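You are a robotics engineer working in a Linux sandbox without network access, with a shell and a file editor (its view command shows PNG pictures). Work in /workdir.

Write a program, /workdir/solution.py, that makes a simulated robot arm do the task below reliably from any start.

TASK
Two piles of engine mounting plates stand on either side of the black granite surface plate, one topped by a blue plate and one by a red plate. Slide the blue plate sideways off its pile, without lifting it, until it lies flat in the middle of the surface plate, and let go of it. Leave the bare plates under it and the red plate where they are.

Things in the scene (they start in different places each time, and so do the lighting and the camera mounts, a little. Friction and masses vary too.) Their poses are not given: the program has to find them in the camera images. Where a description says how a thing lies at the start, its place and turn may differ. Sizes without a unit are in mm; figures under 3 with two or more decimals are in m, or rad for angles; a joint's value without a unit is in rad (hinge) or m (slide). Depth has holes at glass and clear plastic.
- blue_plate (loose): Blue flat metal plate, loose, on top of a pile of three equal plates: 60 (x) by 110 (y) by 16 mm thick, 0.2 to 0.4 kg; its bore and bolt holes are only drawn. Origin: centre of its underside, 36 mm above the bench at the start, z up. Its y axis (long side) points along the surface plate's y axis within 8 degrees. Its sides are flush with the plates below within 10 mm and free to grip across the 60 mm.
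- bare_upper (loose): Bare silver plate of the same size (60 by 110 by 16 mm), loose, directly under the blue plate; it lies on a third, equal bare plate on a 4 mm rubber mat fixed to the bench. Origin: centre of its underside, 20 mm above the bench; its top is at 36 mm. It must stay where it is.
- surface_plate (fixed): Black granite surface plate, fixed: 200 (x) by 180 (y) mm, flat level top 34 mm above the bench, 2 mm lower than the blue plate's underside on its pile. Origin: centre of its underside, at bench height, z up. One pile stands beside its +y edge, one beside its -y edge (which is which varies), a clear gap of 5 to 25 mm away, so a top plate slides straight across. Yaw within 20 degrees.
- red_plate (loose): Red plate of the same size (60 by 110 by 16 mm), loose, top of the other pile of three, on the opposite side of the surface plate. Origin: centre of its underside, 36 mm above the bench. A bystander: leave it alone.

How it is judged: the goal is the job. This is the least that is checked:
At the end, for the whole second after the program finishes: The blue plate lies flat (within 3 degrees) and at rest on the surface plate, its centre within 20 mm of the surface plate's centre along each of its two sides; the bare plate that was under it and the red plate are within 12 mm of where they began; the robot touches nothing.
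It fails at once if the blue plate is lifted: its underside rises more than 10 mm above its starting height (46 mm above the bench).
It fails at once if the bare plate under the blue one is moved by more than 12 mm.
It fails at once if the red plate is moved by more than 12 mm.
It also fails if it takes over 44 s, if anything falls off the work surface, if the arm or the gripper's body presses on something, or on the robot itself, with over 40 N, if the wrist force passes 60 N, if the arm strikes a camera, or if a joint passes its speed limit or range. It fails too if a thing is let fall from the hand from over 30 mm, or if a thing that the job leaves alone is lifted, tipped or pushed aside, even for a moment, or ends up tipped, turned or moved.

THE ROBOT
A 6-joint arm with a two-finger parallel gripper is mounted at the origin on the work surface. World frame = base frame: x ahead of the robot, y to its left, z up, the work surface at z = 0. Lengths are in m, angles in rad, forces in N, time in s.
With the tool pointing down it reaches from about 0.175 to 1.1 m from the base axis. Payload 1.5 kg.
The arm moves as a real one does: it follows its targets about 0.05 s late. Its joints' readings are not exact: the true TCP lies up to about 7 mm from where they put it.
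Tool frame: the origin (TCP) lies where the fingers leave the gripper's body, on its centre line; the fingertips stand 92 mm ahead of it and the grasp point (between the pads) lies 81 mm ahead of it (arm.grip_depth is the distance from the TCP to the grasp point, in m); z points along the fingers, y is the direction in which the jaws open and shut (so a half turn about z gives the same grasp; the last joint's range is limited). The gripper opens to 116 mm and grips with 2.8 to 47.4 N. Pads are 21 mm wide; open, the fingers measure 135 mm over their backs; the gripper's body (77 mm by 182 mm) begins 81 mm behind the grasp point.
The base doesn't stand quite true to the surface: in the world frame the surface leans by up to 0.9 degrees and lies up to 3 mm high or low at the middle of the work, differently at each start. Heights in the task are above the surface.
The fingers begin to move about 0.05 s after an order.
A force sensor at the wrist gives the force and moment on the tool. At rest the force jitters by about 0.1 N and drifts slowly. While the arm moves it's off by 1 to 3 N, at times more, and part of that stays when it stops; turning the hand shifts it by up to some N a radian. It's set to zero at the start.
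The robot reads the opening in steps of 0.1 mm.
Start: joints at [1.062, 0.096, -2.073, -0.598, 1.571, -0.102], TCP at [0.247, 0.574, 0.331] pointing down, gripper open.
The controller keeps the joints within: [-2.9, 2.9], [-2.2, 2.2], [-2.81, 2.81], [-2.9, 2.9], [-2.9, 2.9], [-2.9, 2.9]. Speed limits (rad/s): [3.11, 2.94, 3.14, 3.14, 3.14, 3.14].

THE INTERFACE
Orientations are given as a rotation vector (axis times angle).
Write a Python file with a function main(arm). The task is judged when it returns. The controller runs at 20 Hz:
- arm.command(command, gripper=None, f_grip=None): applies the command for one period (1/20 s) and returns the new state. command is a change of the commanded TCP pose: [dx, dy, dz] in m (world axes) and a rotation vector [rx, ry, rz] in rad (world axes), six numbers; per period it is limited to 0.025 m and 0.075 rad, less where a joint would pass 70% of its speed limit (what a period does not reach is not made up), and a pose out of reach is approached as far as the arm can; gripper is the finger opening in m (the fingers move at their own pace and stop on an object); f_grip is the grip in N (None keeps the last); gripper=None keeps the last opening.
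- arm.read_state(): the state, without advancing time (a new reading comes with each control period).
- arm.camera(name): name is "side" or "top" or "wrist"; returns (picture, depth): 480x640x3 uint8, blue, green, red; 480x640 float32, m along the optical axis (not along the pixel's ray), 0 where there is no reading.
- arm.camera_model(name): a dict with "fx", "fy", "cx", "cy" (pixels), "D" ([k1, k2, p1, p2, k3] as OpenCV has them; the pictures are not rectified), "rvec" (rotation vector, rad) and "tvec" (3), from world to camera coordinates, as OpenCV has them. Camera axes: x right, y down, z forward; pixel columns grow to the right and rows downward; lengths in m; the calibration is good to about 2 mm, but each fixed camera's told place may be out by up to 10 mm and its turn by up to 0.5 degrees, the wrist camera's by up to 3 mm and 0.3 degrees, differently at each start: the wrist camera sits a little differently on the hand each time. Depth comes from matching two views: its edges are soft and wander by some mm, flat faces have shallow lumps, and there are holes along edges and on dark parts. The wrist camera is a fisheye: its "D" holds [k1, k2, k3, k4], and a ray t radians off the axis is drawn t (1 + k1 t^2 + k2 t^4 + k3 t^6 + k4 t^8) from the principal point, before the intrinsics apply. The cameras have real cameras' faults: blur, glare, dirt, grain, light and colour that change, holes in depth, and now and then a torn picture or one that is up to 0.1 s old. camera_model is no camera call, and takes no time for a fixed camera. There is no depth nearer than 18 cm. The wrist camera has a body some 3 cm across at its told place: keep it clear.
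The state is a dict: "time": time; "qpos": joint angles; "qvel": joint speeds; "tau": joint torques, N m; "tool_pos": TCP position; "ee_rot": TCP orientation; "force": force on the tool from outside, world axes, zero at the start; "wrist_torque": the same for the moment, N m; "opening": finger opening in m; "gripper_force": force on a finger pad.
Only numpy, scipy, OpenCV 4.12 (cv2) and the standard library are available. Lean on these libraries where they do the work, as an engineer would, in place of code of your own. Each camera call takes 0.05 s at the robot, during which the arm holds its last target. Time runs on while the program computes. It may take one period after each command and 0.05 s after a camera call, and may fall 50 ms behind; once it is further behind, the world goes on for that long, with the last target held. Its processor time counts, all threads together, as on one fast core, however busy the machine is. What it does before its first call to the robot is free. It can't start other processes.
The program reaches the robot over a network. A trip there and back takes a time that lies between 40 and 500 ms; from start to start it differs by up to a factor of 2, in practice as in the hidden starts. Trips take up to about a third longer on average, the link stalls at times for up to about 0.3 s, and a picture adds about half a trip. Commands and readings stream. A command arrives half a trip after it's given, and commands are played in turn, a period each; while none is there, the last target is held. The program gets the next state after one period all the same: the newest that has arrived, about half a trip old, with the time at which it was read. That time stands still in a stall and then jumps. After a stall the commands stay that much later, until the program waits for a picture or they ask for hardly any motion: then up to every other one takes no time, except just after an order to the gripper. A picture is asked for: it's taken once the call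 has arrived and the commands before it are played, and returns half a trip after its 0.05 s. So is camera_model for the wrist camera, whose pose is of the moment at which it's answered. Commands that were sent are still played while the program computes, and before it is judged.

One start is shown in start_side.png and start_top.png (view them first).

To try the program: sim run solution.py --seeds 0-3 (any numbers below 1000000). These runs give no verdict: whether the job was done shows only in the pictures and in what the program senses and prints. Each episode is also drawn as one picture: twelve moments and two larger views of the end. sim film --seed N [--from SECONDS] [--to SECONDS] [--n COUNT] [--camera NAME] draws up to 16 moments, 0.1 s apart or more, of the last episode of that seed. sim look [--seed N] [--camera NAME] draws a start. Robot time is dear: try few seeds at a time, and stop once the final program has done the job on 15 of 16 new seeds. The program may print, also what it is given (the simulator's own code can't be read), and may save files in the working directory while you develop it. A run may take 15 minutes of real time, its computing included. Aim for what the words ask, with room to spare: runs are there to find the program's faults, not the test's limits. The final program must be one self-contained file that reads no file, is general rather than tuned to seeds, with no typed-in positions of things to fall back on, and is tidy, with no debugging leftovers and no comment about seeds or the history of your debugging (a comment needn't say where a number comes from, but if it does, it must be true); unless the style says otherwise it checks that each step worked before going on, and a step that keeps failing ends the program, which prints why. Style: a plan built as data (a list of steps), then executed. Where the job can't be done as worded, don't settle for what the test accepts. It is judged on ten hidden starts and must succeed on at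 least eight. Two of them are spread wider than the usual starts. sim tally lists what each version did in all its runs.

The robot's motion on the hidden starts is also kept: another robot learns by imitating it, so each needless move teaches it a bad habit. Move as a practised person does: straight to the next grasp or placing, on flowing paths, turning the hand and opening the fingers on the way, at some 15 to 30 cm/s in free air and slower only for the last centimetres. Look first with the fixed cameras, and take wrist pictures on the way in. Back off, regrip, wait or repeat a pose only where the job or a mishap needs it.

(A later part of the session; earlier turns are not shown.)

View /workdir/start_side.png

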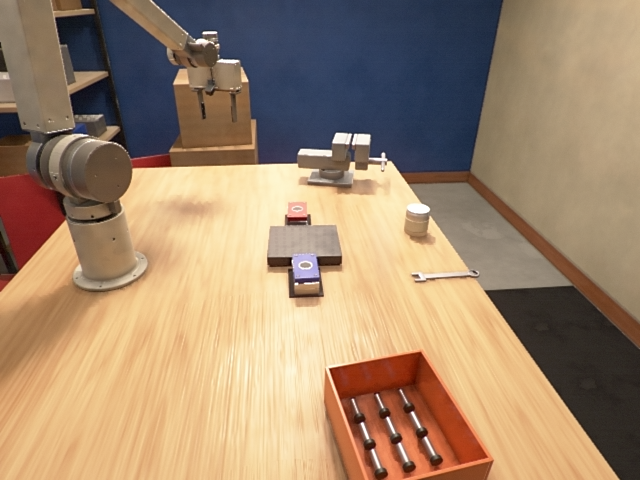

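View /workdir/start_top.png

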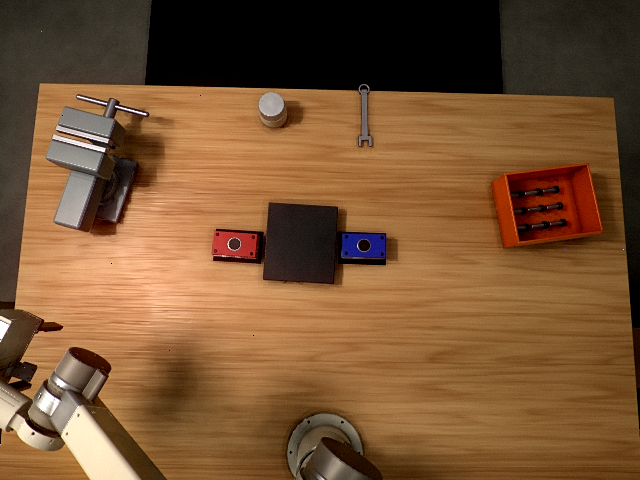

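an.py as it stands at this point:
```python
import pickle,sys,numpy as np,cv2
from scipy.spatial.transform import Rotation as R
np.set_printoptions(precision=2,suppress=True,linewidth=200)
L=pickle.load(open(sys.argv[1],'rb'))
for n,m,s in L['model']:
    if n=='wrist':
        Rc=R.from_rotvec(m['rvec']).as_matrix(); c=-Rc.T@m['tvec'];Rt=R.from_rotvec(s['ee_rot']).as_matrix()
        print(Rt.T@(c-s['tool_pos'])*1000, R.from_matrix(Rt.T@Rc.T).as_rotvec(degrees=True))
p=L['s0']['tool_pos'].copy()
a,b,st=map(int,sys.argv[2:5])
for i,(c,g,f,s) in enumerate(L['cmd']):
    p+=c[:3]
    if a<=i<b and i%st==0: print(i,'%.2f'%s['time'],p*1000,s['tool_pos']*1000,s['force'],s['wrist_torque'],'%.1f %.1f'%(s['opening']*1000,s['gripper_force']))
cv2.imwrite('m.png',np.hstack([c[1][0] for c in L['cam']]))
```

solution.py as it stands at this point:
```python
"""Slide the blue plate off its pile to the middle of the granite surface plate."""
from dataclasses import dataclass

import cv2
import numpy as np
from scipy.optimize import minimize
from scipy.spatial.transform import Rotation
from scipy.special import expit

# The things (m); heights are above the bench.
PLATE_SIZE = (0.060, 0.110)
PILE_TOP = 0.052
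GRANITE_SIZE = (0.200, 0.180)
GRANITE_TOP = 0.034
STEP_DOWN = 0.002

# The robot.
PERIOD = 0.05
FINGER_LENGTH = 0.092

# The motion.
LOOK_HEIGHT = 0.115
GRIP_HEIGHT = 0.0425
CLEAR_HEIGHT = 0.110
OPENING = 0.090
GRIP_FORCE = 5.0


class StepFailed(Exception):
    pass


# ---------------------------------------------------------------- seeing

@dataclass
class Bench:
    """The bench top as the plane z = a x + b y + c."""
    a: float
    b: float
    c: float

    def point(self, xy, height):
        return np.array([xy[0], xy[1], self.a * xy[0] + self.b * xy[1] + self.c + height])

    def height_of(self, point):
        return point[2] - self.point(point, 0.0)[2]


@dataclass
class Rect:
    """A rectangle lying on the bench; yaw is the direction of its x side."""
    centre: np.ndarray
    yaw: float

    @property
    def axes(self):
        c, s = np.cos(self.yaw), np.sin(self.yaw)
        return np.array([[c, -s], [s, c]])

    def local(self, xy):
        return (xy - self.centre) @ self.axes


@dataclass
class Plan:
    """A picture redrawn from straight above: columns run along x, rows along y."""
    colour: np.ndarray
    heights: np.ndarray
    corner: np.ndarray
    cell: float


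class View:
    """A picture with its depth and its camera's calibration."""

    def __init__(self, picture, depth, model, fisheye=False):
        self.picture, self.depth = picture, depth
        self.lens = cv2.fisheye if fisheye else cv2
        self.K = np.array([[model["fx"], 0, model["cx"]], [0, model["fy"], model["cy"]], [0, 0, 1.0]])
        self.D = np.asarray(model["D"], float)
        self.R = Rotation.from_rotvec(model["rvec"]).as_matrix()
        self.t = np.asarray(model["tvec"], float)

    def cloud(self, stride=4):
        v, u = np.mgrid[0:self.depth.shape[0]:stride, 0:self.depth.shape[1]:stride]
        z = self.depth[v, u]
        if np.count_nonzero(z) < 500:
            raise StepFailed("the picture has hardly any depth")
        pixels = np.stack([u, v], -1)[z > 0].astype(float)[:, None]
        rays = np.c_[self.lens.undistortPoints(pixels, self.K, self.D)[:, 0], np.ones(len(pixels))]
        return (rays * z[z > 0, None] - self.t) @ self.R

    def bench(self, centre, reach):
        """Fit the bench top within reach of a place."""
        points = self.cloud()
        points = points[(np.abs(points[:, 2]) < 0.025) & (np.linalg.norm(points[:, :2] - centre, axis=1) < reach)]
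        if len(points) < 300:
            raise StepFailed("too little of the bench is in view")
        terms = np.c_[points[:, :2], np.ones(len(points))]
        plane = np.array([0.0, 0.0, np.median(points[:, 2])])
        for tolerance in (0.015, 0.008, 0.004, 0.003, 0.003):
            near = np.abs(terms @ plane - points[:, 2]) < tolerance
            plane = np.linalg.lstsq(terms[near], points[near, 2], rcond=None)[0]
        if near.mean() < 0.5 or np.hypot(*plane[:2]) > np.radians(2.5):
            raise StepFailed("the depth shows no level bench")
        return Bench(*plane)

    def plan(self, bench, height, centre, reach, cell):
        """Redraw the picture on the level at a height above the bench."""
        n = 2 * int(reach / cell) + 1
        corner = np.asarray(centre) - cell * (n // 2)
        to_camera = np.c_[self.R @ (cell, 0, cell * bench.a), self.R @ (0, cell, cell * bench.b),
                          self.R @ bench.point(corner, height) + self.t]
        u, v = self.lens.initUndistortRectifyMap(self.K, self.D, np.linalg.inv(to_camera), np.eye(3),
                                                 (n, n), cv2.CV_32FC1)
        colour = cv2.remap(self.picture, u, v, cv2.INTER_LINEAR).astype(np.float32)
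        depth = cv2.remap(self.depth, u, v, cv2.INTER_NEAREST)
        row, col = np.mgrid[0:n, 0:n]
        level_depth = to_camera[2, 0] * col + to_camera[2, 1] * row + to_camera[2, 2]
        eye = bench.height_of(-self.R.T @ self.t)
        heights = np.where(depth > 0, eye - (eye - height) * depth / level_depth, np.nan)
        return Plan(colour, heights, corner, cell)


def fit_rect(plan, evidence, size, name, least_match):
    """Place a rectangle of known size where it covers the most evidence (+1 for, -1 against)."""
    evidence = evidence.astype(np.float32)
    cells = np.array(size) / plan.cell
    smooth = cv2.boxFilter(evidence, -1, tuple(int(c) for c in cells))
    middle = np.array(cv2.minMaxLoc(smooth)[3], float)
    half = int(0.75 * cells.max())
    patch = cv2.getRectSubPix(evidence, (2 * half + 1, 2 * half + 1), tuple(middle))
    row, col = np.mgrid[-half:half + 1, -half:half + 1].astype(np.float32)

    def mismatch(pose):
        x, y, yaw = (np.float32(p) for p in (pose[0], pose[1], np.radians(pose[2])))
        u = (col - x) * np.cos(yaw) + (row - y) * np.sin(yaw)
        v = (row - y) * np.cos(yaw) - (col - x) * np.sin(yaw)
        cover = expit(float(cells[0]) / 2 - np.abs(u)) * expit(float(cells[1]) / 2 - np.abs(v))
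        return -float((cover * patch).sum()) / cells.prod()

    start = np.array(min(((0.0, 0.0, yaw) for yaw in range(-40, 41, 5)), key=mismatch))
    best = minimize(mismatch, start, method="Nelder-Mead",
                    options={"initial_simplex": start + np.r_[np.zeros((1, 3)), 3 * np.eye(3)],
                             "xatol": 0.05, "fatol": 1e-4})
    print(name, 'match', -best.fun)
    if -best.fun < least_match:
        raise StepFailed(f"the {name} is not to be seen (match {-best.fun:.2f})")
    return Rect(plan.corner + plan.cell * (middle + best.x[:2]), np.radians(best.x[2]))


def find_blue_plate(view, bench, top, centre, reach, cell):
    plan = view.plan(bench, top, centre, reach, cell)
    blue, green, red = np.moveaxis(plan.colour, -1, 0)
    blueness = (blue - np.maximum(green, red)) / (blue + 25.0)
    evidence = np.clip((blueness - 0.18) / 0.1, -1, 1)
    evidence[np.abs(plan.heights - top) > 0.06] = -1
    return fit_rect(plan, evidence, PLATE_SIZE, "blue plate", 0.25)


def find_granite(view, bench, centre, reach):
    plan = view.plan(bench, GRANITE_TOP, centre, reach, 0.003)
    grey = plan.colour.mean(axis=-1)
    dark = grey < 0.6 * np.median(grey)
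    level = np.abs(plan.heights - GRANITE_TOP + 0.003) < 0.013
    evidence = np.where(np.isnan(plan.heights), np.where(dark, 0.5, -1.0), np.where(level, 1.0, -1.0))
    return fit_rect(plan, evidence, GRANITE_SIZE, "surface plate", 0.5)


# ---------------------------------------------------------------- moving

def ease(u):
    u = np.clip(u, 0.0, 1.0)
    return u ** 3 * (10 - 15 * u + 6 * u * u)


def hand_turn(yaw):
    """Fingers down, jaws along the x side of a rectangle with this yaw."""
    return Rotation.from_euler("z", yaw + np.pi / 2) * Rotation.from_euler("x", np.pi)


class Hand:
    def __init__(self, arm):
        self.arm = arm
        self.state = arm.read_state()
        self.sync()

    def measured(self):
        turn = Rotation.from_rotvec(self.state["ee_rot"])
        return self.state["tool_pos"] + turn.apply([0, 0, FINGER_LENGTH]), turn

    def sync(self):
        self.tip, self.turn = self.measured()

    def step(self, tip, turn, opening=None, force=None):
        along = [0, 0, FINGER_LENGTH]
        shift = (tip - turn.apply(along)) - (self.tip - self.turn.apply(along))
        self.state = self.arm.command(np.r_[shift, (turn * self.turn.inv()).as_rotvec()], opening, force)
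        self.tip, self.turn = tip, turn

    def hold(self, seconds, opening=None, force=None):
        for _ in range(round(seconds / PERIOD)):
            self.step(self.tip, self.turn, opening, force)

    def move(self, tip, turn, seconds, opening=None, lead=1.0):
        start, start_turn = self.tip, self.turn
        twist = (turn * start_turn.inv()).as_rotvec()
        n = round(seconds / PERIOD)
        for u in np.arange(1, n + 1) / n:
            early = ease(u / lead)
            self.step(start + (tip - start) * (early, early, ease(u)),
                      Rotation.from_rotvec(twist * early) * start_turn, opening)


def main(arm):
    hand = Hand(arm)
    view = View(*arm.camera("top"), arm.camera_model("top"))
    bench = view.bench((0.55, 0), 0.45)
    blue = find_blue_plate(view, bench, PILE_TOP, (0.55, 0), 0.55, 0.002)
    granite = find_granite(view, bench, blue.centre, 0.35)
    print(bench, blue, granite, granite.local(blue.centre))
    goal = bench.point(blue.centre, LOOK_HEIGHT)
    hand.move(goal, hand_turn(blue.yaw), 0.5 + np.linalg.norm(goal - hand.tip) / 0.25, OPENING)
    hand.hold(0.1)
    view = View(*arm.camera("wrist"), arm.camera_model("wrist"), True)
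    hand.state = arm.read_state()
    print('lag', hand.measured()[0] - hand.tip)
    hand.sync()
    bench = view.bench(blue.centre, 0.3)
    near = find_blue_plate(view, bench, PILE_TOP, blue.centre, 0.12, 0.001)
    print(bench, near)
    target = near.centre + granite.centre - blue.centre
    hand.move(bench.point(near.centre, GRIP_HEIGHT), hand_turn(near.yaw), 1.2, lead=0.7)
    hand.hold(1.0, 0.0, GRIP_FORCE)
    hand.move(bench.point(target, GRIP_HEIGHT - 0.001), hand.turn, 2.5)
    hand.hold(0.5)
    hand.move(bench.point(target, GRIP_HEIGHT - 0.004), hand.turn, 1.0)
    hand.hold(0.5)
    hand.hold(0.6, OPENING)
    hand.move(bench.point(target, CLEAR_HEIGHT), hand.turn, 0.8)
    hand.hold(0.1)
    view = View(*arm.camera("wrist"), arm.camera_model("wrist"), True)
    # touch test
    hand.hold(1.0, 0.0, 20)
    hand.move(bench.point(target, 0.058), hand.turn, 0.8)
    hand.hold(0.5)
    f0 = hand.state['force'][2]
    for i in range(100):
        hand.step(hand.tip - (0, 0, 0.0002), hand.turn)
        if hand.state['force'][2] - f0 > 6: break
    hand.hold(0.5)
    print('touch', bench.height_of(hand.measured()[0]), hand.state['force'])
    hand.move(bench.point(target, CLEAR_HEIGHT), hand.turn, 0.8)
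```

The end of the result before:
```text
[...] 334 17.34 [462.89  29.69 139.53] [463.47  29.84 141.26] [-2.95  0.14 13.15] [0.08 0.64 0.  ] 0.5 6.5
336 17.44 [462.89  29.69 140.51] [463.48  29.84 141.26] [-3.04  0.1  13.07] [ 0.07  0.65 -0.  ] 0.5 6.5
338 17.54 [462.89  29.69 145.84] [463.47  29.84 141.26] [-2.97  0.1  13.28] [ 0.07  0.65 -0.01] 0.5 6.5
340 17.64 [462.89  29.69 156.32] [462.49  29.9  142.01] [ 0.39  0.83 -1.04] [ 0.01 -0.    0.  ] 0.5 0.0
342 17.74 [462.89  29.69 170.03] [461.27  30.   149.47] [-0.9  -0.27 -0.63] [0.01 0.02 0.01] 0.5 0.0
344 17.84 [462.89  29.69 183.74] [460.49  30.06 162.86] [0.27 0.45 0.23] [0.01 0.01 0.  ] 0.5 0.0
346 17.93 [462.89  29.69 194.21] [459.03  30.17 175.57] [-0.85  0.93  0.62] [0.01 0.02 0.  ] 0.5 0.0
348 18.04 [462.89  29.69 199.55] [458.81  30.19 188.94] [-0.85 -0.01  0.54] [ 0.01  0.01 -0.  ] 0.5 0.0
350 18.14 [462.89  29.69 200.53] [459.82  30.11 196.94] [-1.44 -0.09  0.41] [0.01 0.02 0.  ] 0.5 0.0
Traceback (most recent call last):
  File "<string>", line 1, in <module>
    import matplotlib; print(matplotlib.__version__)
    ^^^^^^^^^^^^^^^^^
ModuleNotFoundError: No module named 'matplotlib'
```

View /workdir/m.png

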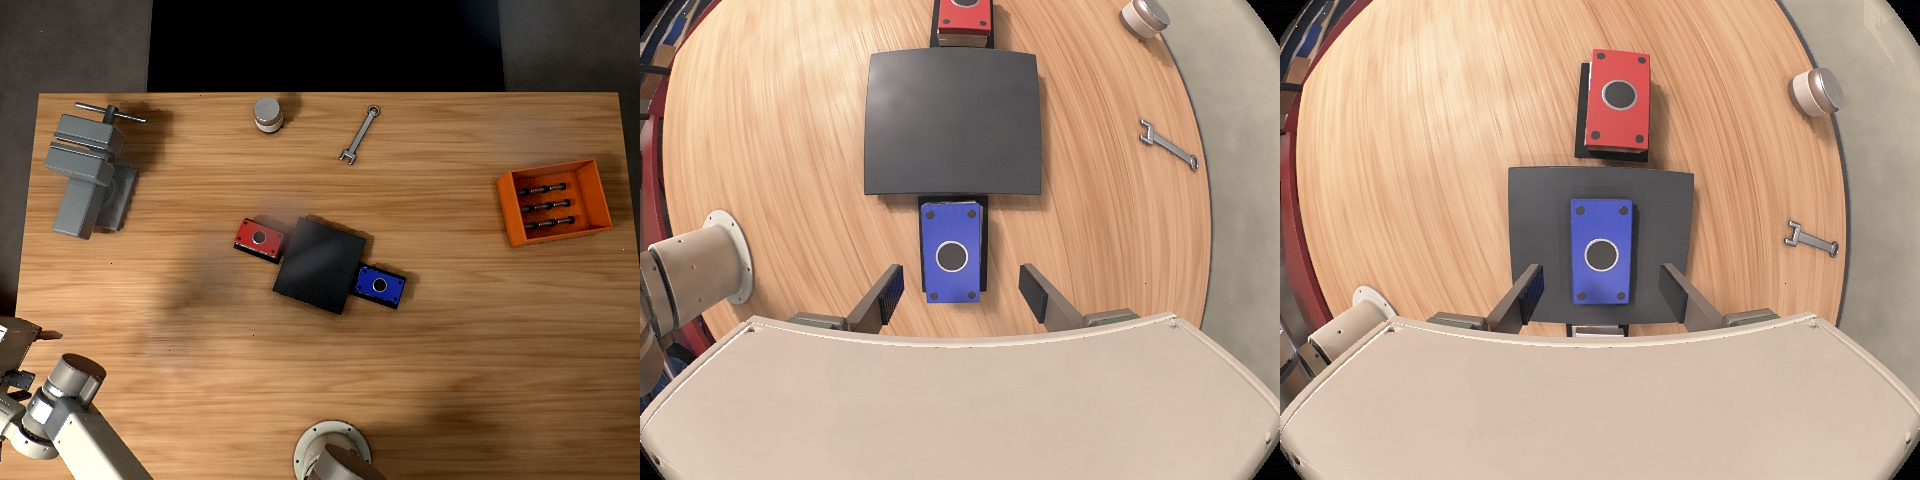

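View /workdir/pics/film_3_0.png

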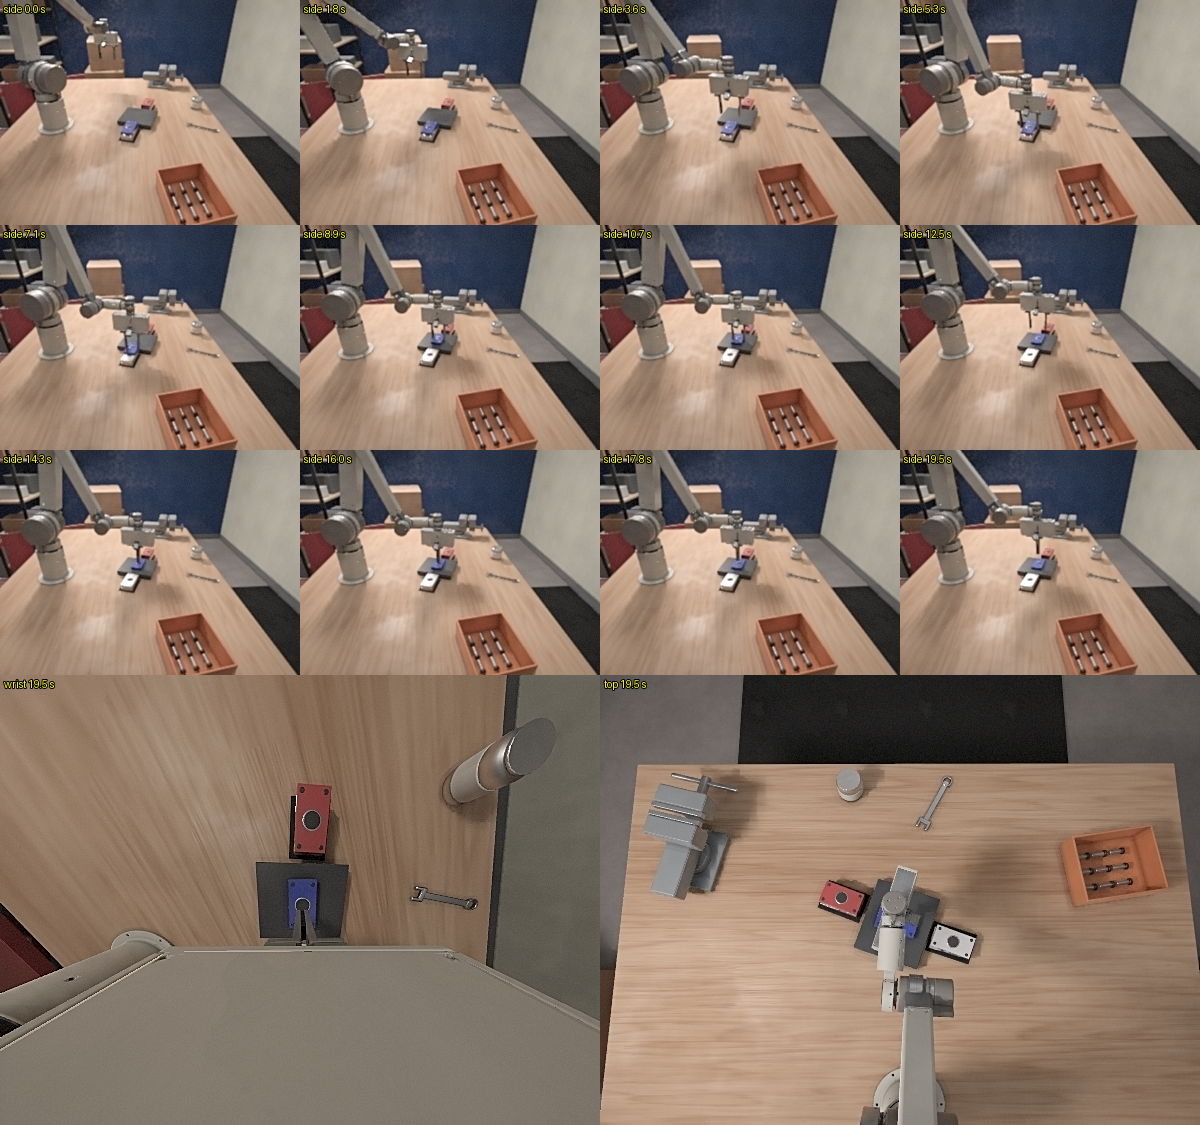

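```bash
cd /workdir; python3 - <<'E'
s=open('solution.py').read()
i=s.index("    target = near.centre + granite")
s=s[:i]+'''    travel = granite.centre - blue.centre
    along = near.axes[:, 1] * np.sign(near.axes[:, 1] @ travel)
    grip = near.centre + 0.035 * along
    hand.move(bench.point(grip, 0.044), hand_turn(near.yaw), 1.2, lead=0.7)
    hand.hold(0.7, 0.0, 2.8)
    print('slide from', hand.state['time'])
    n = 50
    for u in np.arange(1, n + 1) / n:
        s = ease(u)
        d = s * np.linalg.norm(travel)
        hand.step(bench.point(grip + s * travel, 0.044 - 0.0015 * min(1, u * 5) - 0.003 * np.clip((d - 0.05) / 0.06, 0, 1)), hand.turn)
    hand.hold(0.5)
    hand.hold(0.6, OPENING)
    hand.move(bench.point(grip + travel, LOOK_HEIGHT), hand.turn, 0.8)
    hand.hold(0.1)
    view = View(*arm.camera("wrist"), arm.camera_model("wrist"), True)
    end = find_blue_plate(view, bench, 0.05, near.centre + travel, 0.12, 0.001)
    print('end', end.centre - near.centre - travel)
'''
open('exp1.py','w').write(s)
E
cat exp1.py wrap.txt > dev.py; sim run dev.py --seeds 0,5 | grep -v match
```

```text
seed 0: ran (11.82 s, 0.06 s of it while the program computed)
  peaks (forces smoothed over 0.04 s; joint_speed as a share of its limit): {'wrist_N': 5.28, 'joint_speed': 0.34}
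  printed:
    Bench(a=np.float64(-0.0028373169601193823), b=np.float64(0.009872235977845787), c=np.float64(0.00845559680688807)) Rect(centre=array([ 0.42076699, -0.11484718]), yaw=np.float64(-0.3209257290642994)) Rect(centre=array([0.47267653, 0.03103573]), yaw=np.float64(-0.32617349137786816)) [-0.00242874 -0.15482417]
    lag [0.00014019 0.00067346 0.00090753]
    Bench(a=np.float64(-0.01177361121497705), b=np.float64(0.015683709563853343), c=np.float64(0.004412447851990971)) Rect(centre=array([ 0.41104154, -0.11563471]), yaw=np.float64(-0.2965976099677577))
    slide from 5.7583
    end [-5.08282459e-05 -4.72847039e-04]
    data/r003.pkl
seed 5: ran (11.12 s, 0.05 s of it while the program computed)
  peaks (forces smoothed over 0.04 s; joint_speed as a share of its limit): {'wrist_N': 11.78, 'joint_speed': 0.29}
  printed:
    Bench(a=np.float64(-0.0010292115091587897), b=np.float64(0.012242483357868258), c=np.float64(-0.006572577959992231)) Rect(centre=array([0.5228576 , 0.11137117]), yaw=np.float64(-0.17919734204619342)) Rect(centre=array([ 0.51821296, -0.04941627]), yaw=np.float64(-0.1466163395820666)) [-0.01889489  0.15974091]
    lag [1.27940202e-05 5.42617786e-04 1.03022649e-03]
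    Bench(a=np.float64(-0.009497104678140848), b=np.float64(0.015672036236762787), c=np.float64(-0.003492080872694243)) Rect(centre=array([0.52057786, 0.11521966]), yaw=np.float64(-0.14846685081644295))
    slide from 5.0667
    end [-0.00218121  0.00443022]
    data/r004.pkl
seed 0 drawn, picture: /workdir/pics/film_5_0.png
seed 5 drawn, picture: /workdir/pics/film_5_5.png
2 run
```

```bash
cd /workdir; python3 an.py data/r003.pkl 100 175 2; python3 an.py data/r004.pkl 80 160 2
```

View /workdir/m.png

```text
[ 66.72  -3.75 -86.65] [-10.13 -10.13  89.54]
[ 66.72  -3.75 -86.65] [-10.13 -10.13  89.54]
100 5.41 [421.21 -82.72 133.26] [421.42 -82.39 133.58] [-0.33  0.26 -0.11] [ 0.02  0.   -0.  ] 64.0 0.0
102 5.51 [421.21 -82.72 133.26] [421.41 -82.37 133.59] [-0.49 -0.09  1.26] [-0.01  0.06  0.  ] 60.0 2.8
104 5.61 [421.21 -82.72 133.26] [421.41 -82.37 133.59] [-0.42 -0.03  1.17] [-0.02  0.07 -0.01] 60.0 2.8
106 5.71 [421.21 -82.72 133.26] [421.41 -82.37 133.58] [-0.4  -0.12  1.13] [-0.02  0.06 -0.01] 60.0 2.8
108 5.81 [421.22 -82.71 133.11] [421.41 -82.37 133.59] [-0.4   0.09  1.02] [-0.02  0.05 -0.01] 60.0 2.8
110 5.91 [421.31 -82.43 132.81] [421.41 -82.37 133.58] [-0.36  0.23  1.1 ] [ 0.05  0.05 -0.01] 60.0 2.8
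112 6.01 [421.66 -81.47 132.52] [421.43 -82.3  133.61] [-0.36 -0.33 -1.82] [-0.06  0.07  0.01] 60.0 2.8
114 6.11 [422.35 -79.51 132.24] [421.72 -81.39 133.74] [-0.3  -0.15 -2.25] [-0.01  0.07  0.  ] 60.0 2.8
116 6.21 [423.48 -76.34 131.98] [422.28 -79.45 133.96] [-0.69 -0.54 -2.31] [-0.01  0.05  0.01] 60.0 2.8
118 6.31 [425.08 -71.86 131.88] [422.96 -76.2  133.93] [-0.97 -0.78 -2.35] [-0.02  0.05  0.02] 60.0 2.8
120 6.41 [427.15 -66.04 131.95] [423.92 -71.66 133.49] [-0.55 -1.78  5.07] [-0.35  0.04  0.01] 60.0 2.8
122 6.51 [429.68 -58.93 132.03] [424.85 -65.56 132.7 ] [-2.3  -2.    4.64] [-0.32  0.14 -0.  ] 60.0 2.8
124 6.60 [432.62 -50.64 132.13] [427.52 -59.19 132.73] [-0.98 -0.98 -0.57] [-0.08  0.14  0.01] 60.0 2.8
126 6.71 [435.93 -41.36 132.23] [431.4  -50.44 132.76] [ 0.43 -0.81  1.6 ] [-0.13  0.13  0.01] 60.0 2.8
128 6.81 [439.51 -31.29 132.12] [435.2  -41.26 132.83] [-0.18 -1.36 -0.52] [-0.12  0.04 -0.  ] 60.0 2.8
130 6.91 [443.29 -20.67 131.68] [439.03 -31.23 132.86] [-1.24 -0.08  0.4 ] [-0.12  0.05  0.  ] 60.0 2.8
132 7.01 [447.17  -9.78 131.22] [443.04 -20.64 132.5 ] [-0.63 -0.63  0.11] [-0.12  0.07 -0.01] 60.0 2.8
134 7.11 [451.04   1.12 130.77] [446.91  -9.73 131.85] [-0.65  0.31 -0.52] [-0.08  0.06 -0.  ] 60.0 2.8
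136 7.21 [454.82  11.74 130.33] [450.96   1.15 131.51] [-1.07 -0.33  1.77] [-0.14  0.14 -0.02] 60.0 2.8
138 7.31 [458.4   21.81 129.96] [455.28  11.71 131.51] [-0.31 -0.39  3.  ] [-0.14  0.16  0.01] 60.0 2.8
140 7.41 [461.71  31.09 130.06] [459.1   21.84 131.27] [ 0.01  0.92 -1.63] [-0.02 -0.08  0.05] 60.0 2.8
142 7.51 [464.66  39.38 130.16] [462.31  31.16 131.19] [-0.78 -0.46  3.72] [-0.19  0.07 -0.  ] 60.0 2.8
144 7.61 [467.19  46.49 130.24] [465.09  39.51 131.25] [-0.69 -0.95  2.95] [-0.24  0.04 -0.  ] 60.0 2.8
146 7.71 [469.26  52.31 130.31] [467.53  46.67 131.28] [-0.85 -0.38  3.74] [-0.25  0.05 -0.01] 60.0 2.8
148 7.81 [470.85  56.79 130.36] [469.6   52.53 131.3 ] [-0.27 -0.57  3.85] [-0.25  0.06 -0.01] 60.0 2.8
150 7.91 [471.98  59.96 130.4 ] [471.19  57.03 131.32] [-0.8  -0.24  4.84] [-0.26  0.06 -0.01] 60.0 2.8
152 8.01 [472.68  61.92 130.42] [472.31  60.2  131.33] [-0.92 -1.4   4.47] [-0.27  0.07 -0.  ] 60.0 2.8
154 8.10 [473.02  62.88 130.43] [472.95  62.09 131.33] [-0.57 -1.1   5.  ] [-0.29  0.08 -0.  ] 60.0 2.8
156 8.21 [473.12  63.15 130.43] [473.31  63.15 131.33] [-0.93 -1.06  5.14] [-0.29  0.09  0.01] 60.0 2.8
158 8.31 [473.12  63.17 130.43] [473.39  63.38 131.33] [-0.7  -1.43  5.1 ] [-0.3   0.07 -0.  ] 60.0 2.8
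160 8.41 [473.12  63.17 130.43] [473.39  63.38 131.34] [-0.72 -1.44  5.09] [-0.3   0.08  0.  ] 60.0 2.8
162 8.51 [473.12  63.17 130.43] [473.39  63.38 131.34] [-0.66 -1.34  5.02] [-0.3   0.08  0.01] 60.0 2.8
164 8.61 [473.12  63.17 130.43] [473.39  63.38 131.33] [-0.7  -1.43  5.1 ] [-0.31  0.07  0.02] 60.0 2.8
166 8.71 [473.12  63.17 130.43] [473.39  63.38 131.34] [-0.59 -1.46  5.06] [-0.3   0.08  0.01] 60.0 2.8
168 8.81 [473.12  63.17 130.43] [473.39  63.38 131.33] [-0.66 -1.45  5.13] [-0.3   0.08  0.01] 60.0 2.8
170 8.91 [473.12  63.17 130.43] [473.14  63.52 131.07] [-0.47 -0.21  0.07] [0.01 0.02 0.  ] 62.1 0.0
172 9.01 [473.12  63.17 130.43] [472.99  63.52 130.9 ] [-0.34  0.02  0.12] [0.01 0.02 0.  ] 73.1 0.0
174 9.10 [473.12  63.17 130.43] [472.99  63.52 130.9 ] [-0.44  0.08  0.03] [ 0.01  0.01 -0.  ] 84.8 0.0
[ 66.71  -3.75 -86.66] [-10.13 -10.13  89.54]
[ 66.71  -3.75 -86.66] [-10.13 -10.13  89.54]
80 4.42 [515.46  80.2  127.85] [515.56  80.04 128.65] [ 0.29 -0.15  0.1 ] [-0.    0.02  0.  ] 90.0 0.0
82 4.53 [515.46  80.2  127.85] [515.72  80.02 128.37] [-0.22 -0.08  0.39] [0.01 0.01 0.  ] 89.5 0.0
84 4.62 [515.46  80.2  127.85] [515.73  80.   128.38] [0.03 0.   0.04] [-0.    0.01 -0.01] 79.9 0.0
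86 4.72 [515.46  80.2  127.85] [515.73  79.99 128.38] [-0.09 -0.17  0.02] [ 0.    0.01 -0.  ] 67.3 0.0
88 4.83 [515.46  80.2  127.85] [515.7   79.98 128.35] [-0.72 -0.02 -1.05] [-0.    0.13  0.02] 60.1 2.8
90 4.92 [515.46  80.2  127.85] [515.71  79.98 128.35] [-0.12 -0.08 -1.39] [0.01 0.03 0.  ] 60.1 2.8
92 5.03 [515.46  80.2  127.85] [515.71  79.98 128.35] [-0.14 -0.05 -1.38] [ 0.01  0.03 -0.  ] 60.1 2.8
94 5.12 [515.46  80.19 127.7 ] [515.71  79.98 128.35] [-0.09 -0.15 -1.35] [ 0.    0.02 -0.01] 60.1 2.8
96 5.22 [515.45  79.88 127.39] [515.71  79.98 128.35] [-0.17 -0.07 -1.38] [0.01 0.03 0.  ] 60.1 2.8
98 5.33 [515.42  78.82 127.08] [515.71  79.97 128.36] [-0.06 -0.13 -1.32] [ 0.    0.03 -0.01] 60.1 2.8
100 5.42 [515.36  76.66 126.74] [515.75  79.98 128.42] [-0.12 -0.09 -1.76] [0.01 0.02 0.01] 60.1 2.8
102 5.53 [515.26  73.17 126.39] [515.41  79.62 128.36] [ 0.01  0.72 -0.75] [0.17 0.07 0.  ] 60.1 2.8
104 5.62 [515.11  68.23 126.16] [515.48  76.78 128.33] [-0.16  0.79  0.22] [0.2  0.12 0.  ] 60.1 2.8
106 5.72 [514.93  61.81 126.06] [515.7   71.7  128.19] [0.27 1.82 1.53] [ 0.22  0.13 -0.  ] 60.1 2.8
108 5.83 [514.7   53.98 125.94] [515.89  65.09 128.  ] [-0.41  0.97  6.19] [0.33 0.04 0.01] 60.1 2.8
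110 5.92 [514.44  44.85 125.8 ] [515.72  57.19 127.45] [-0.47  1.07  4.99] [ 0.31 -0.01 -0.  ] 60.0 2.8
112 6.03 [514.14  34.62 125.64] [515.11  48.13 126.64] [-0.15  0.92  4.95] [ 0.34 -0.01 -0.  ] 60.0 2.8
114 6.12 [513.82  23.51 125.14] [514.43  38.95 125.84] [0.11 1.7  2.22] [ 0.25 -0.01  0.  ] 60.0 2.8
116 6.22 [513.48  11.81 124.37] [513.49  27.11 124.93] [-0.72  0.68  2.81] [ 0.18  0.06 -0.  ] 60.0 2.8
118 6.33 [513.14  -0.2  123.59] [513.15  15.46 124.66] [-1.29  0.76  0.28] [ 0.13  0.04 -0.  ] 60.0 2.8
120 6.42 [512.79 -12.2  122.8 ] [512.77   3.37 124.48] [ 0.09 -0.01 -2.62] [ 0.04  0.04 -0.  ] 60.0 2.8
122 6.53 [512.45 -23.9  122.04] [512.67  -8.74 124.34] [ 0.65 -0.69 -2.86] [ 0.02  0.03 -0.  ] 60.0 2.8
124 6.62 [512.13 -35.01 121.57] [512.66 -19.6  123.88] [0.44 1.64 2.8 ] [ 0.21  0.08 -0.  ] 60.0 2.8
126 6.72 [511.84 -45.24 121.41] [512.14 -30.85 123.04] [-0.43  1.15  6.62] [ 0.3  -0.02 -0.  ] 60.0 2.8
128 6.83 [511.57 -54.37 121.27] [511.03 -42.13 122.12] [-0.51  0.75  4.54] [0.28 0.03 0.  ] 60.0 2.8
130 6.92 [511.35 -62.2  121.15] [510.01 -51.42 121.57] [-0.36  1.42  4.59] [ 0.3  -0.01  0.  ] 60.0 2.8
132 7.03 [511.16 -68.62 121.05] [508.95 -59.49 121.01] [0.99 1.33 5.05] [ 0.29 -0.02  0.  ] 60.0 2.8
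134 7.12 [511.02 -73.56 120.98] [508.27 -65.67 120.64] [-0.77  8.25 11.  ] [ 1.95  0.29 -0.23] 60.0 5.8
136 7.22 [510.92 -77.05 120.92] [508.1  -70.74 120.58] [-0.12  6.93  9.02] [ 1.7   0.27 -0.22] 60.0 5.7
138 7.33 [510.86 -79.21 120.89] [508.02 -74.56 120.54] [-0.06  7.52  9.05] [ 1.77  0.32 -0.25] 60.0 5.9
140 7.42 [510.82 -80.27 120.88] [507.96 -77.06 120.5 ] [-0.03  7.37  8.79] [ 1.83  0.33 -0.25] 60.0 6.0
142 7.53 [510.82 -80.58 120.87] [507.93 -78.39 120.49] [-0.14  7.78  8.78] [ 1.85  0.32 -0.25] 60.0 6.1
144 7.62 [510.82 -80.59 120.87] [507.91 -78.83 120.48] [0.07 7.91 8.44] [ 1.86  0.3  -0.26] 60.0 6.1
146 7.72 [510.82 -80.59 120.87] [507.91 -78.85 120.48] [0.03 7.92 8.4 ] [ 1.86  0.32 -0.27] 60.0 6.1
148 7.83 [510.82 -80.59 120.87] [507.91 -78.85 120.48] [0.11 8.07 8.56] [ 1.87  0.31 -0.27] 60.0 6.1
150 7.92 [510.82 -80.59 120.87] [507.91 -78.85 120.48] [0.13 7.94 8.5 ] [ 1.87  0.31 -0.28] 60.0 6.1
152 8.03 [510.82 -80.59 120.87] [507.91 -78.85 120.48] [0.3  8.08 8.55] [ 1.86  0.31 -0.27] 60.0 6.1
154 8.12 [510.82 -80.59 120.87] [507.91 -78.85 120.48] [0.17 7.9  8.43] [ 1.86  0.3  -0.27] 60.0 6.1
156 8.22 [510.82 -80.59 120.87] [507.95 -78.99 120.53] [2.97 2.26 3.97] [ 0.6  -0.46 -0.13] 60.5 2.2
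158 8.32 [510.82 -80.59 120.87] [508.07 -79.77 120.63] [0.54 0.03 0.8 ] [-0.   -0.1  -0.01] 70.1 0.3
```

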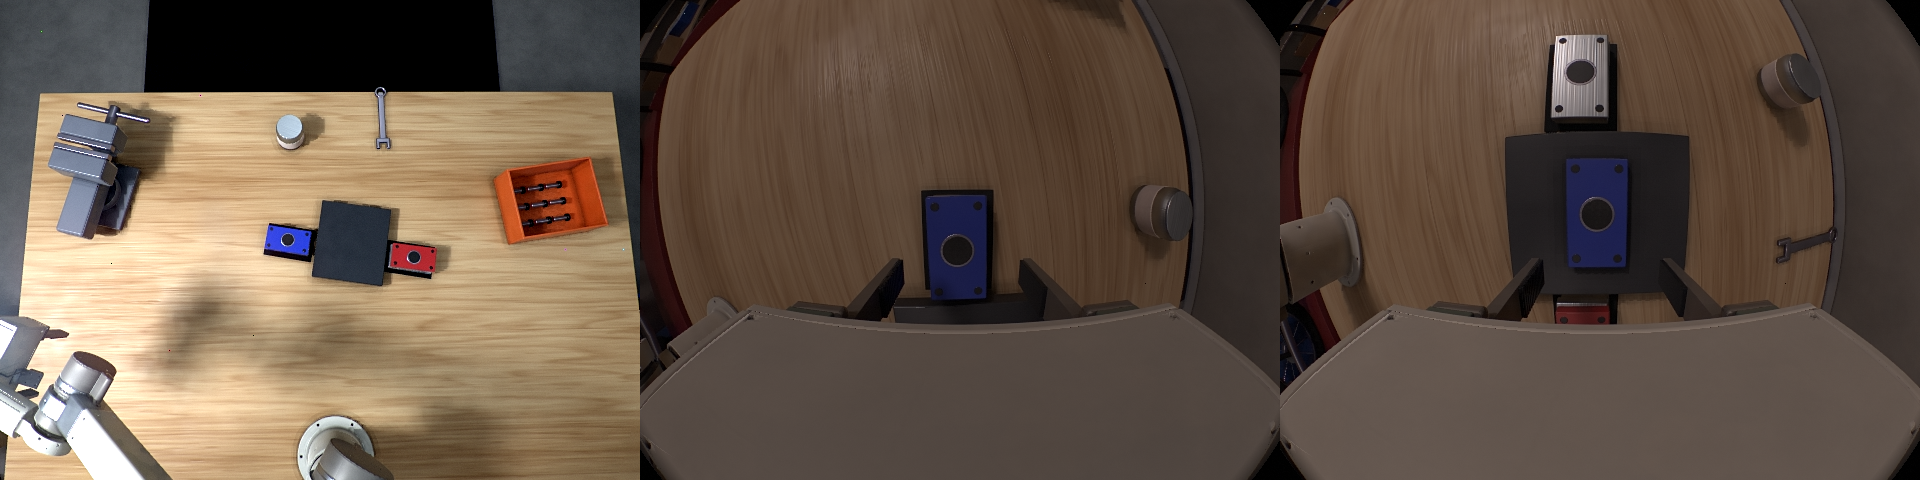

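```bash
cd /workdir; cat > t2.py <<'E'
import pickle,sys,numpy as np,cv2
import solution as S
from solution import *
np.set_printoptions(precision=4,suppress=True,linewidth=200)
S.print=lambda *a:None
def edges(view,bench,top,r):
    # apparent size of the blue plate on the assumed level
    plan=view.plan(bench,top,r.centre,0.08,0.0004)
    b,g,rr=np.moveaxis(plan.colour,-1,0); e=b-rr
    from scipy.ndimage import map_coordinates,gaussian_filter1d
    out=[]
    for ax in (0,1):
        pos=[]
        for sg in (-1,1):
            t=np.arange(-0.006,0.006,0.0001)+PLATE_SIZE[ax]/2
            w=np.linspace(-1,1,40)*PLATE_SIZE[1-ax]*0.3
            P=r.centre+sg*t[:,None,None]*r.axes[:,ax]+w[None,:,None]*r.axes[:,1-ax]
            q=(P-plan.corner)/plan.cell
            pr=map_coordinates(e,[q[...,1],q[...,0]],order=1).mean(1)
            pos.append(t[np.argmin(gaussian_filter1d(pr,6,order=1))])
        out.append(sum(pos))
    return np.array(out)
for f in sys.argv[1:]:
    L=pickle.load(open(f,'rb')); print(f)
    c=np.array([0.55,0])
    for k,((n,im,s,i),(n2,m,s2)) in enumerate(zip(L['cam'],L['model'])):
        v=View(*im,m,n=='wrist')
        if n=='wrist': c=s['tool_pos'][:2]
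        b=v.bench(c,0.3 if n=='wrist' else .45)
        top=0.052 if k<2 else 0.05
        r=find_blue_plate(v,b,top,c,0.12 if n=='wrist' else .55,0.001 if n=='wrist' else .002)
        print(n,np.array([b.a,b.b,b.c]),r.centre)
        if k==0: c0=r.centre; g=find_granite(v,b,r.centre,.35)
        print('   z at pile, granite',b.point(c0,0)[2]*1000,b.point(g.centre,0)[2]*1000)
        if n=='wrist':
            p=v.plan(b,top,r.centre,0.025,0.001); sz=edges(v,b,top,r); eye=b.height_of(-v.R.T@v.t)
            print('   plate height',np.nanmedian(p.heights)*1000,'size',sz*1000,'range err mm',(sz/PLATE_SIZE-1)*(eye-top)*1000)
            p=v.plan(b,0.034,g.centre,0.07,0.001); print('   granite',np.nanmedian(p.heights[np.abs(p.heights-.034)<.008])*1000)
E
python3 t2.py data/r00[1-4].pkl 2>&1 | grep -v Warn
```

```bash
cd /workdir; sim film --seed 5 --from 4.5 --to 8.5 --n 8 --camera side; python3 -c "
import pickle,cv2,numpy as np
o=[]
for f in (1,2,4):
    L=pickle.load(open('data/r00%d.pkl'%f,'rb')); im=L['cam'][1][1][0]; o.append(cv2.resize(im[170:380,80:560],None,fx=3,fy=3,interpolation=cv2.INTER_CUBIC))
cv2.imwrite('m.png',np.vstack(o))"
```

View /workdir/m.png

```text
  return np.nanmean(a, axis, out=out, keepdims=keepdims)
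data/r001.pkl
top [-0.0154  0.0069 -0.0022] [ 0.6613 -0.1264]
   z at pile, granite -13.292912164743713 -11.447214160422769
wrist [-0.0213  0.0034  0.0076] [ 0.6616 -0.1401]
   z at pile, granite -6.9229183040042415 -5.321074494963821
   plate height 52.13342042964222 size [ 59.4 110. ] range err mm [-2.3549  0.    ]
   granite 33.927196823111686
wrist [-0.021   0.0017  0.0072] [0.61   0.0124]
   z at pile, granite -6.886565519767768 -5.552262911418562
   plate height 50.180753492140546 size [ 59.5 109.6] range err mm [-1.986  -0.8666]
   granite 33.955834196037095
data/r002.pkl
top [-0.0028  0.0099  0.0085] [ 0.4208 -0.1148]
   z at pile, granite 6.127949064807554 7.420855728857697
wrist [-0.0118  0.0157  0.0044] [ 0.411  -0.1156]
   z at pile, granite -2.342527850771538 -0.6670867085117049
   plate height 52.20256170396759 size [ 59.5 109.5] range err mm [-2.086  -1.1378]
   granite 34.16481900859983
wrist [-0.0144  0.0128  0.0049] [0.4636 0.0298]
   z at pile, granite -2.599374713849683 -1.4743996796483285
   plate height 50.14620350122737 size [ 59.5 109.7] range err mm [-1.9882 -0.6507]
   granite 34.1995587452113
data/r003.pkl
top [-0.0028  0.0099  0.0085] [ 0.4208 -0.1148]
   z at pile, granite 6.127949064807554 7.420855728857697
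wrist [-0.0118  0.0157  0.0044] [ 0.411  -0.1156]
   z at pile, granite -2.342527850771538 -0.6670867085117049
   plate height 52.20256170396759 size [ 59.5 109.5] range err mm [-2.086  -1.1378]
   granite 34.16481900859983
wrist [-0.0142  0.0122  0.0048] [0.4629 0.0295]
   z at pile, granite -2.5242195875371434 -1.486709409136349
   plate height 50.21331599699844 size [ 59.6 111.4] range err mm [-1.6268  3.1057]
   granite 34.26181601805439
data/r004.pkl
top [-0.001   0.0122 -0.0066] [0.5229 0.1114]
   z at pile, granite -5.747249304982658 -7.710906597315817
wrist [-0.0095  0.0157 -0.0035] [0.5206 0.1152]
   z at pile, granite -6.712708081255171 -9.188740927181613
   plate height 52.268393542594815 size [ 59.6 109.6] range err mm [-1.6186 -0.8829]
   granite nan
wrist [-0.0082  0.019  -0.0036] [ 0.5138 -0.0411]
   z at pile, granite -5.739382207064147 -8.760717228826406
   plate height 50.29603956168774 size [ 59.7 109.4] range err mm [-1.2114 -1.3216]
   granite 34.349368907383884
```

```text
picture: /workdir/pics/part_0_5.png
```

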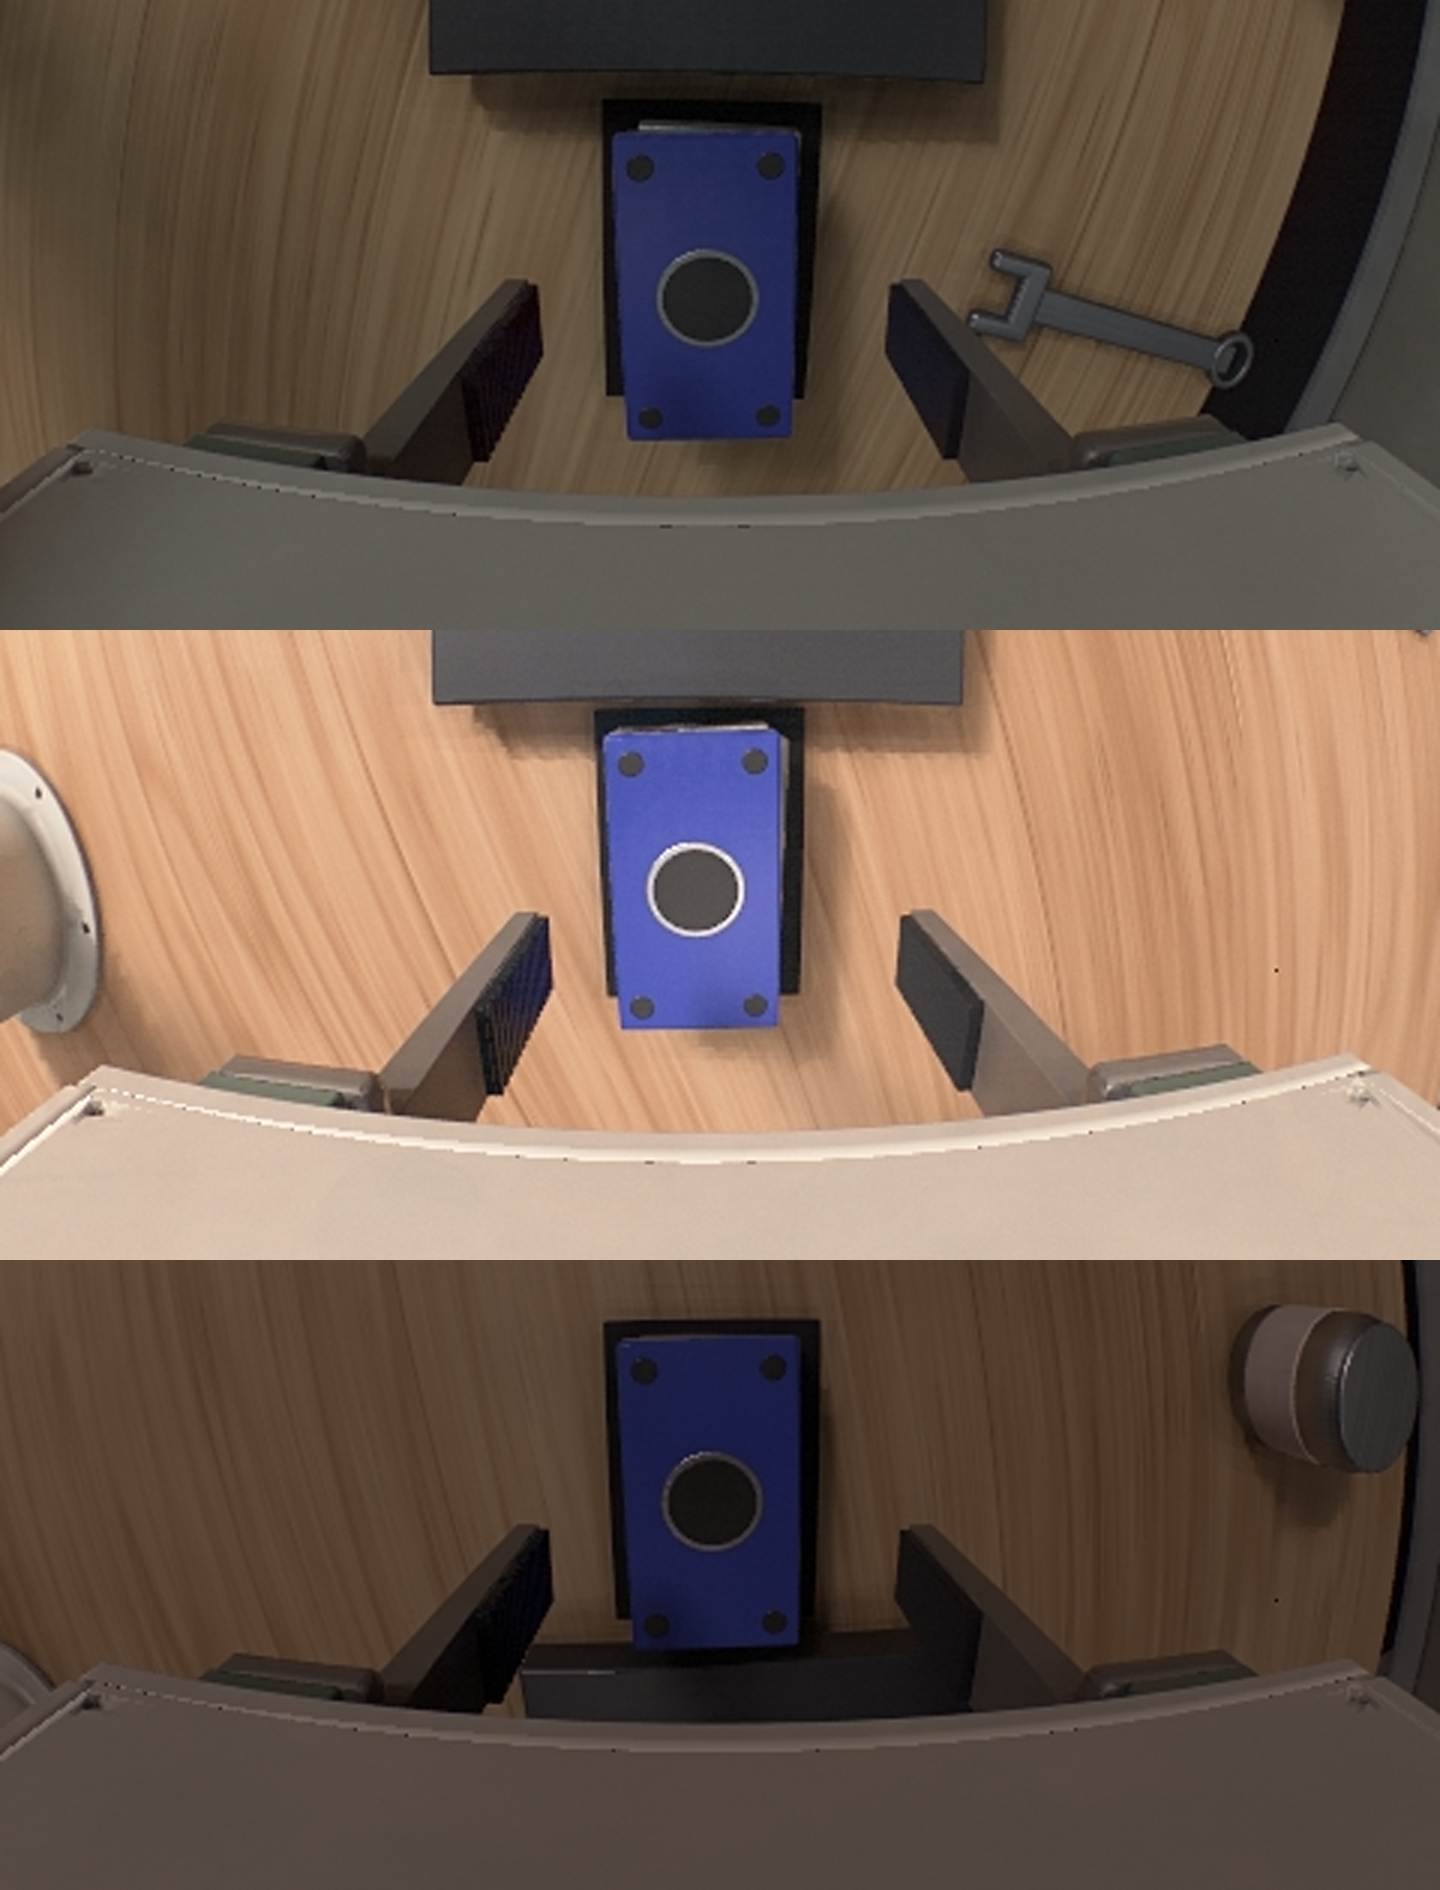

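```bash
cd /workdir; python3 - <<'E'
s=open('solution.py').read()
i=s.index("    target = near.centre + granite")
s=s[:i]+'''    travel = granite.centre - blue.centre
    along = near.axes[:, 1] * np.sign(near.axes[:, 1] @ travel)
    def touch(xy, top):
        hand.move(bench.point(xy, top + 0.008), hand_turn(near.yaw), 1.2, 0.03, lead=0.7)
        hand.hold(0.3)
        f0 = hand.state['force'][2]
        for i in range(100):
            hand.step(hand.tip - (0, 0, 0.0003), hand.turn)
            if hand.state['force'][2] - f0 > 2: break
        print('touch err mm', 1000 * (bench.height_of(hand.measured()[0]) - top), hand.state['force'], hand.state['wrist_torque'])
        hand.move(bench.point(xy, 0.075), hand.turn, 0.5)
    touch(near.centre, 0.052)
    hand.move(bench.point(near.centre + travel + 0.035 * along, 0.07), hand.turn, 1.0)
    touch(near.centre + travel + 0.035 * along, 0.034)
'''
open('exp2.py','w').write(s)
E
cat exp2.py wrap.txt > dev.py; sim run dev.py --seeds 2-6 | grep -v match | sed 's/np.float64//g'
```

```text
seed 2: ran (12.97 s, 0.05 s of it while the program computed)
  peaks (forces smoothed over 0.04 s; joint_speed as a share of its limit): {'wrist_N': 38.06, 'joint_speed': 0.4}
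  printed:
    Bench(a=(0.0057873010257301575), b=(0.011609485063125854), c=(0.003304555710281715)) Rect(centre=array([ 0.39380305, -0.29849065]), yaw=(-0.32225046677271735)) Rect(centre=array([ 0.44545529, -0.15348931]), yaw=(-0.27062104293814876)) [-0.01100916 -0.15353221]
    lag [0.00016226 0.00070431 0.00083924]
    Bench(a=(0.0004936297814287532), b=(0.018553059366593003), c=(-0.005437843634480178)) Rect(centre=array([ 0.38159407, -0.30044534]), yaw=(-0.3168941913679158))
    touch err mm 3.08015865338826 [-1.03102352  0.97020051  5.86978347] [ 0.31615411  0.35341225 -0.01004568]
    touch err mm 2.063453045090702 [-8.6291524   3.3149158  16.27952396] [0.91582847 2.1261643  0.03294548]
    data/r007.pkl
seed 3: ran (14.08 s, 0.07 s of it while the program computed)
  peaks (forces smoothed over 0.04 s; joint_speed as a share of its limit): {'wrist_N': 20.21, 'joint_speed': 0.35}
  printed:
    Bench(a=(0.013088774528704564), b=(-0.00240719078745048), c=(-0.011120870569487552)) Rect(centre=array([ 0.62302711, -0.25240455]), yaw=(0.06781670474531691)) Rect(centre=array([ 0.60334957, -0.08854731]), yaw=(0.07403807390659013)) [ 0.00750304 -0.16486389]
    lag [0.00011239 0.00066136 0.0008781 ]
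    Bench(a=(0.0058997871330797175), b=(0.010428091531142216), c=(-0.007076946169990379)) Rect(centre=array([ 0.61733401, -0.24361797]), yaw=(0.08227249262066179))
    touch err mm -0.5738921972841191 [-1.76079835  0.85336518  3.87475727] [0.17893632 0.27198082 0.02272579]
    touch err mm -1.4702761096912278 [-3.45998777  0.46222832  4.76981965] [0.13752872 0.59333354 0.02545702]
    data/r008.pkl
seed 4: ran (12.01 s)
  peaks (forces smoothed over 0.04 s; joint_speed as a share of its limit): {'wrist_N': 13.21, 'joint_speed': 0.26}
  printed:
    Bench(a=(-0.012320656300361655), b=(-0.0034647273235307026), c=(-0.0005148807463506002)) Rect(centre=array([ 0.66856693, -0.06162216]), yaw=(-0.3189547007323489)) Rect(centre=array([0.7007949 , 0.09398433]), yaw=(-0.31354212068432696)) [ 0.01733695 -0.15796029]
    lag [0.0002001  0.00066731 0.00093738]
    Bench(a=(-0.01880418049496178), b=(0.0015852869792167233), c=(0.006126154148931723)) Rect(centre=array([ 0.67239734, -0.05918434]), yaw=(-0.3027136751602066))
    touch err mm 4.15633322897168 [-1.20430415 -0.00546402  3.27801481] [ 0.06012413  0.32275674 -0.00080933]
    touch err mm 3.4803806795674492 [-5.76364852 -0.98148673  9.36545761] [-0.18373948  1.46933442  0.04811765]
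    data/r006.pkl
seed 5: ran (11.26 s, 0.05 s of it while the program computed)
  peaks (forces smoothed over 0.04 s; joint_speed as a share of its limit): {'wrist_N': 32.22, 'joint_speed': 0.29}
  printed:
    Bench(a=(-0.0010292115091587897), b=(0.012242483357868258), c=(-0.006572577959992231)) Rect(centre=array([0.5228576 , 0.11137117]), yaw=(-0.17919734204619342)) Rect(centre=array([ 0.51821296, -0.04941627]), yaw=(-0.1466163395820666)) [-0.01889489  0.15974091]
    lag [1.27940202e-05 5.42617786e-04 1.03022649e-03]
    Bench(a=(-0.009497104678140848), b=(0.015672036236762787), c=(-0.003492080872694243)) Rect(centre=array([0.52057786, 0.11521966]), yaw=(-0.14846685081644295))
    touch err mm 3.287511921797173 [-0.01799082 -0.25472803  2.17191959] [0.01231256 0.07779348 0.01152744]
    touch err mm 3.946604136521259 [-4.52630715  1.19560818  9.08000409] [0.30834784 1.13006923 0.02446623]
    data/r005.pkl
seed 6: ran (12.35 s)
  peaks (forces smoothed over 0.04 s; joint_speed as a share of its limit): {'wrist_N': 32.3, 'joint_speed': 0.3}
  printed:
    Bench(a=(-0.010271768204016698), b=(-0.00373414065311912), c=(0.007784959819644716)) Rect(centre=array([0.52308093, 0.18474264]), yaw=(-0.07270544098582689)) Rect(centre=array([0.49268744, 0.02880996]), yaw=(-0.09538234084479734)) [0.01540465 0.15811851]
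    lag [-0.00014192  0.00040824  0.00090077]
    Bench(a=(-0.022265584124693344), b=(0.0021784394419223935), c=(0.011667410755671442)) Rect(centre=array([0.52302022, 0.18783056]), yaw=(-0.06421944925668341))
    touch err mm -1.2249229976366225 [-1.60536525  0.0615231   4.83239462] [-0.03288892  0.36999274 -0.0089684 ]
    touch err mm -1.1849352126019064 [-8.99109479  1.20186993 15.23899587] [ 0.26656524  2.17613278 -0.00687991]
    data/r009.pkl
seed 2 drawn, picture: /workdir/pics/film_10_2.png
seed 3 drawn, picture: /workdir/pics/film_10_3.png
seed 4 drawn, picture: /workdir/pics/film_10_4.png
seed 5 drawn, picture: /workdir/pics/film_10_5.png
seed 6 drawn, picture: /workdir/pics/film_10_6.png
5 run
```

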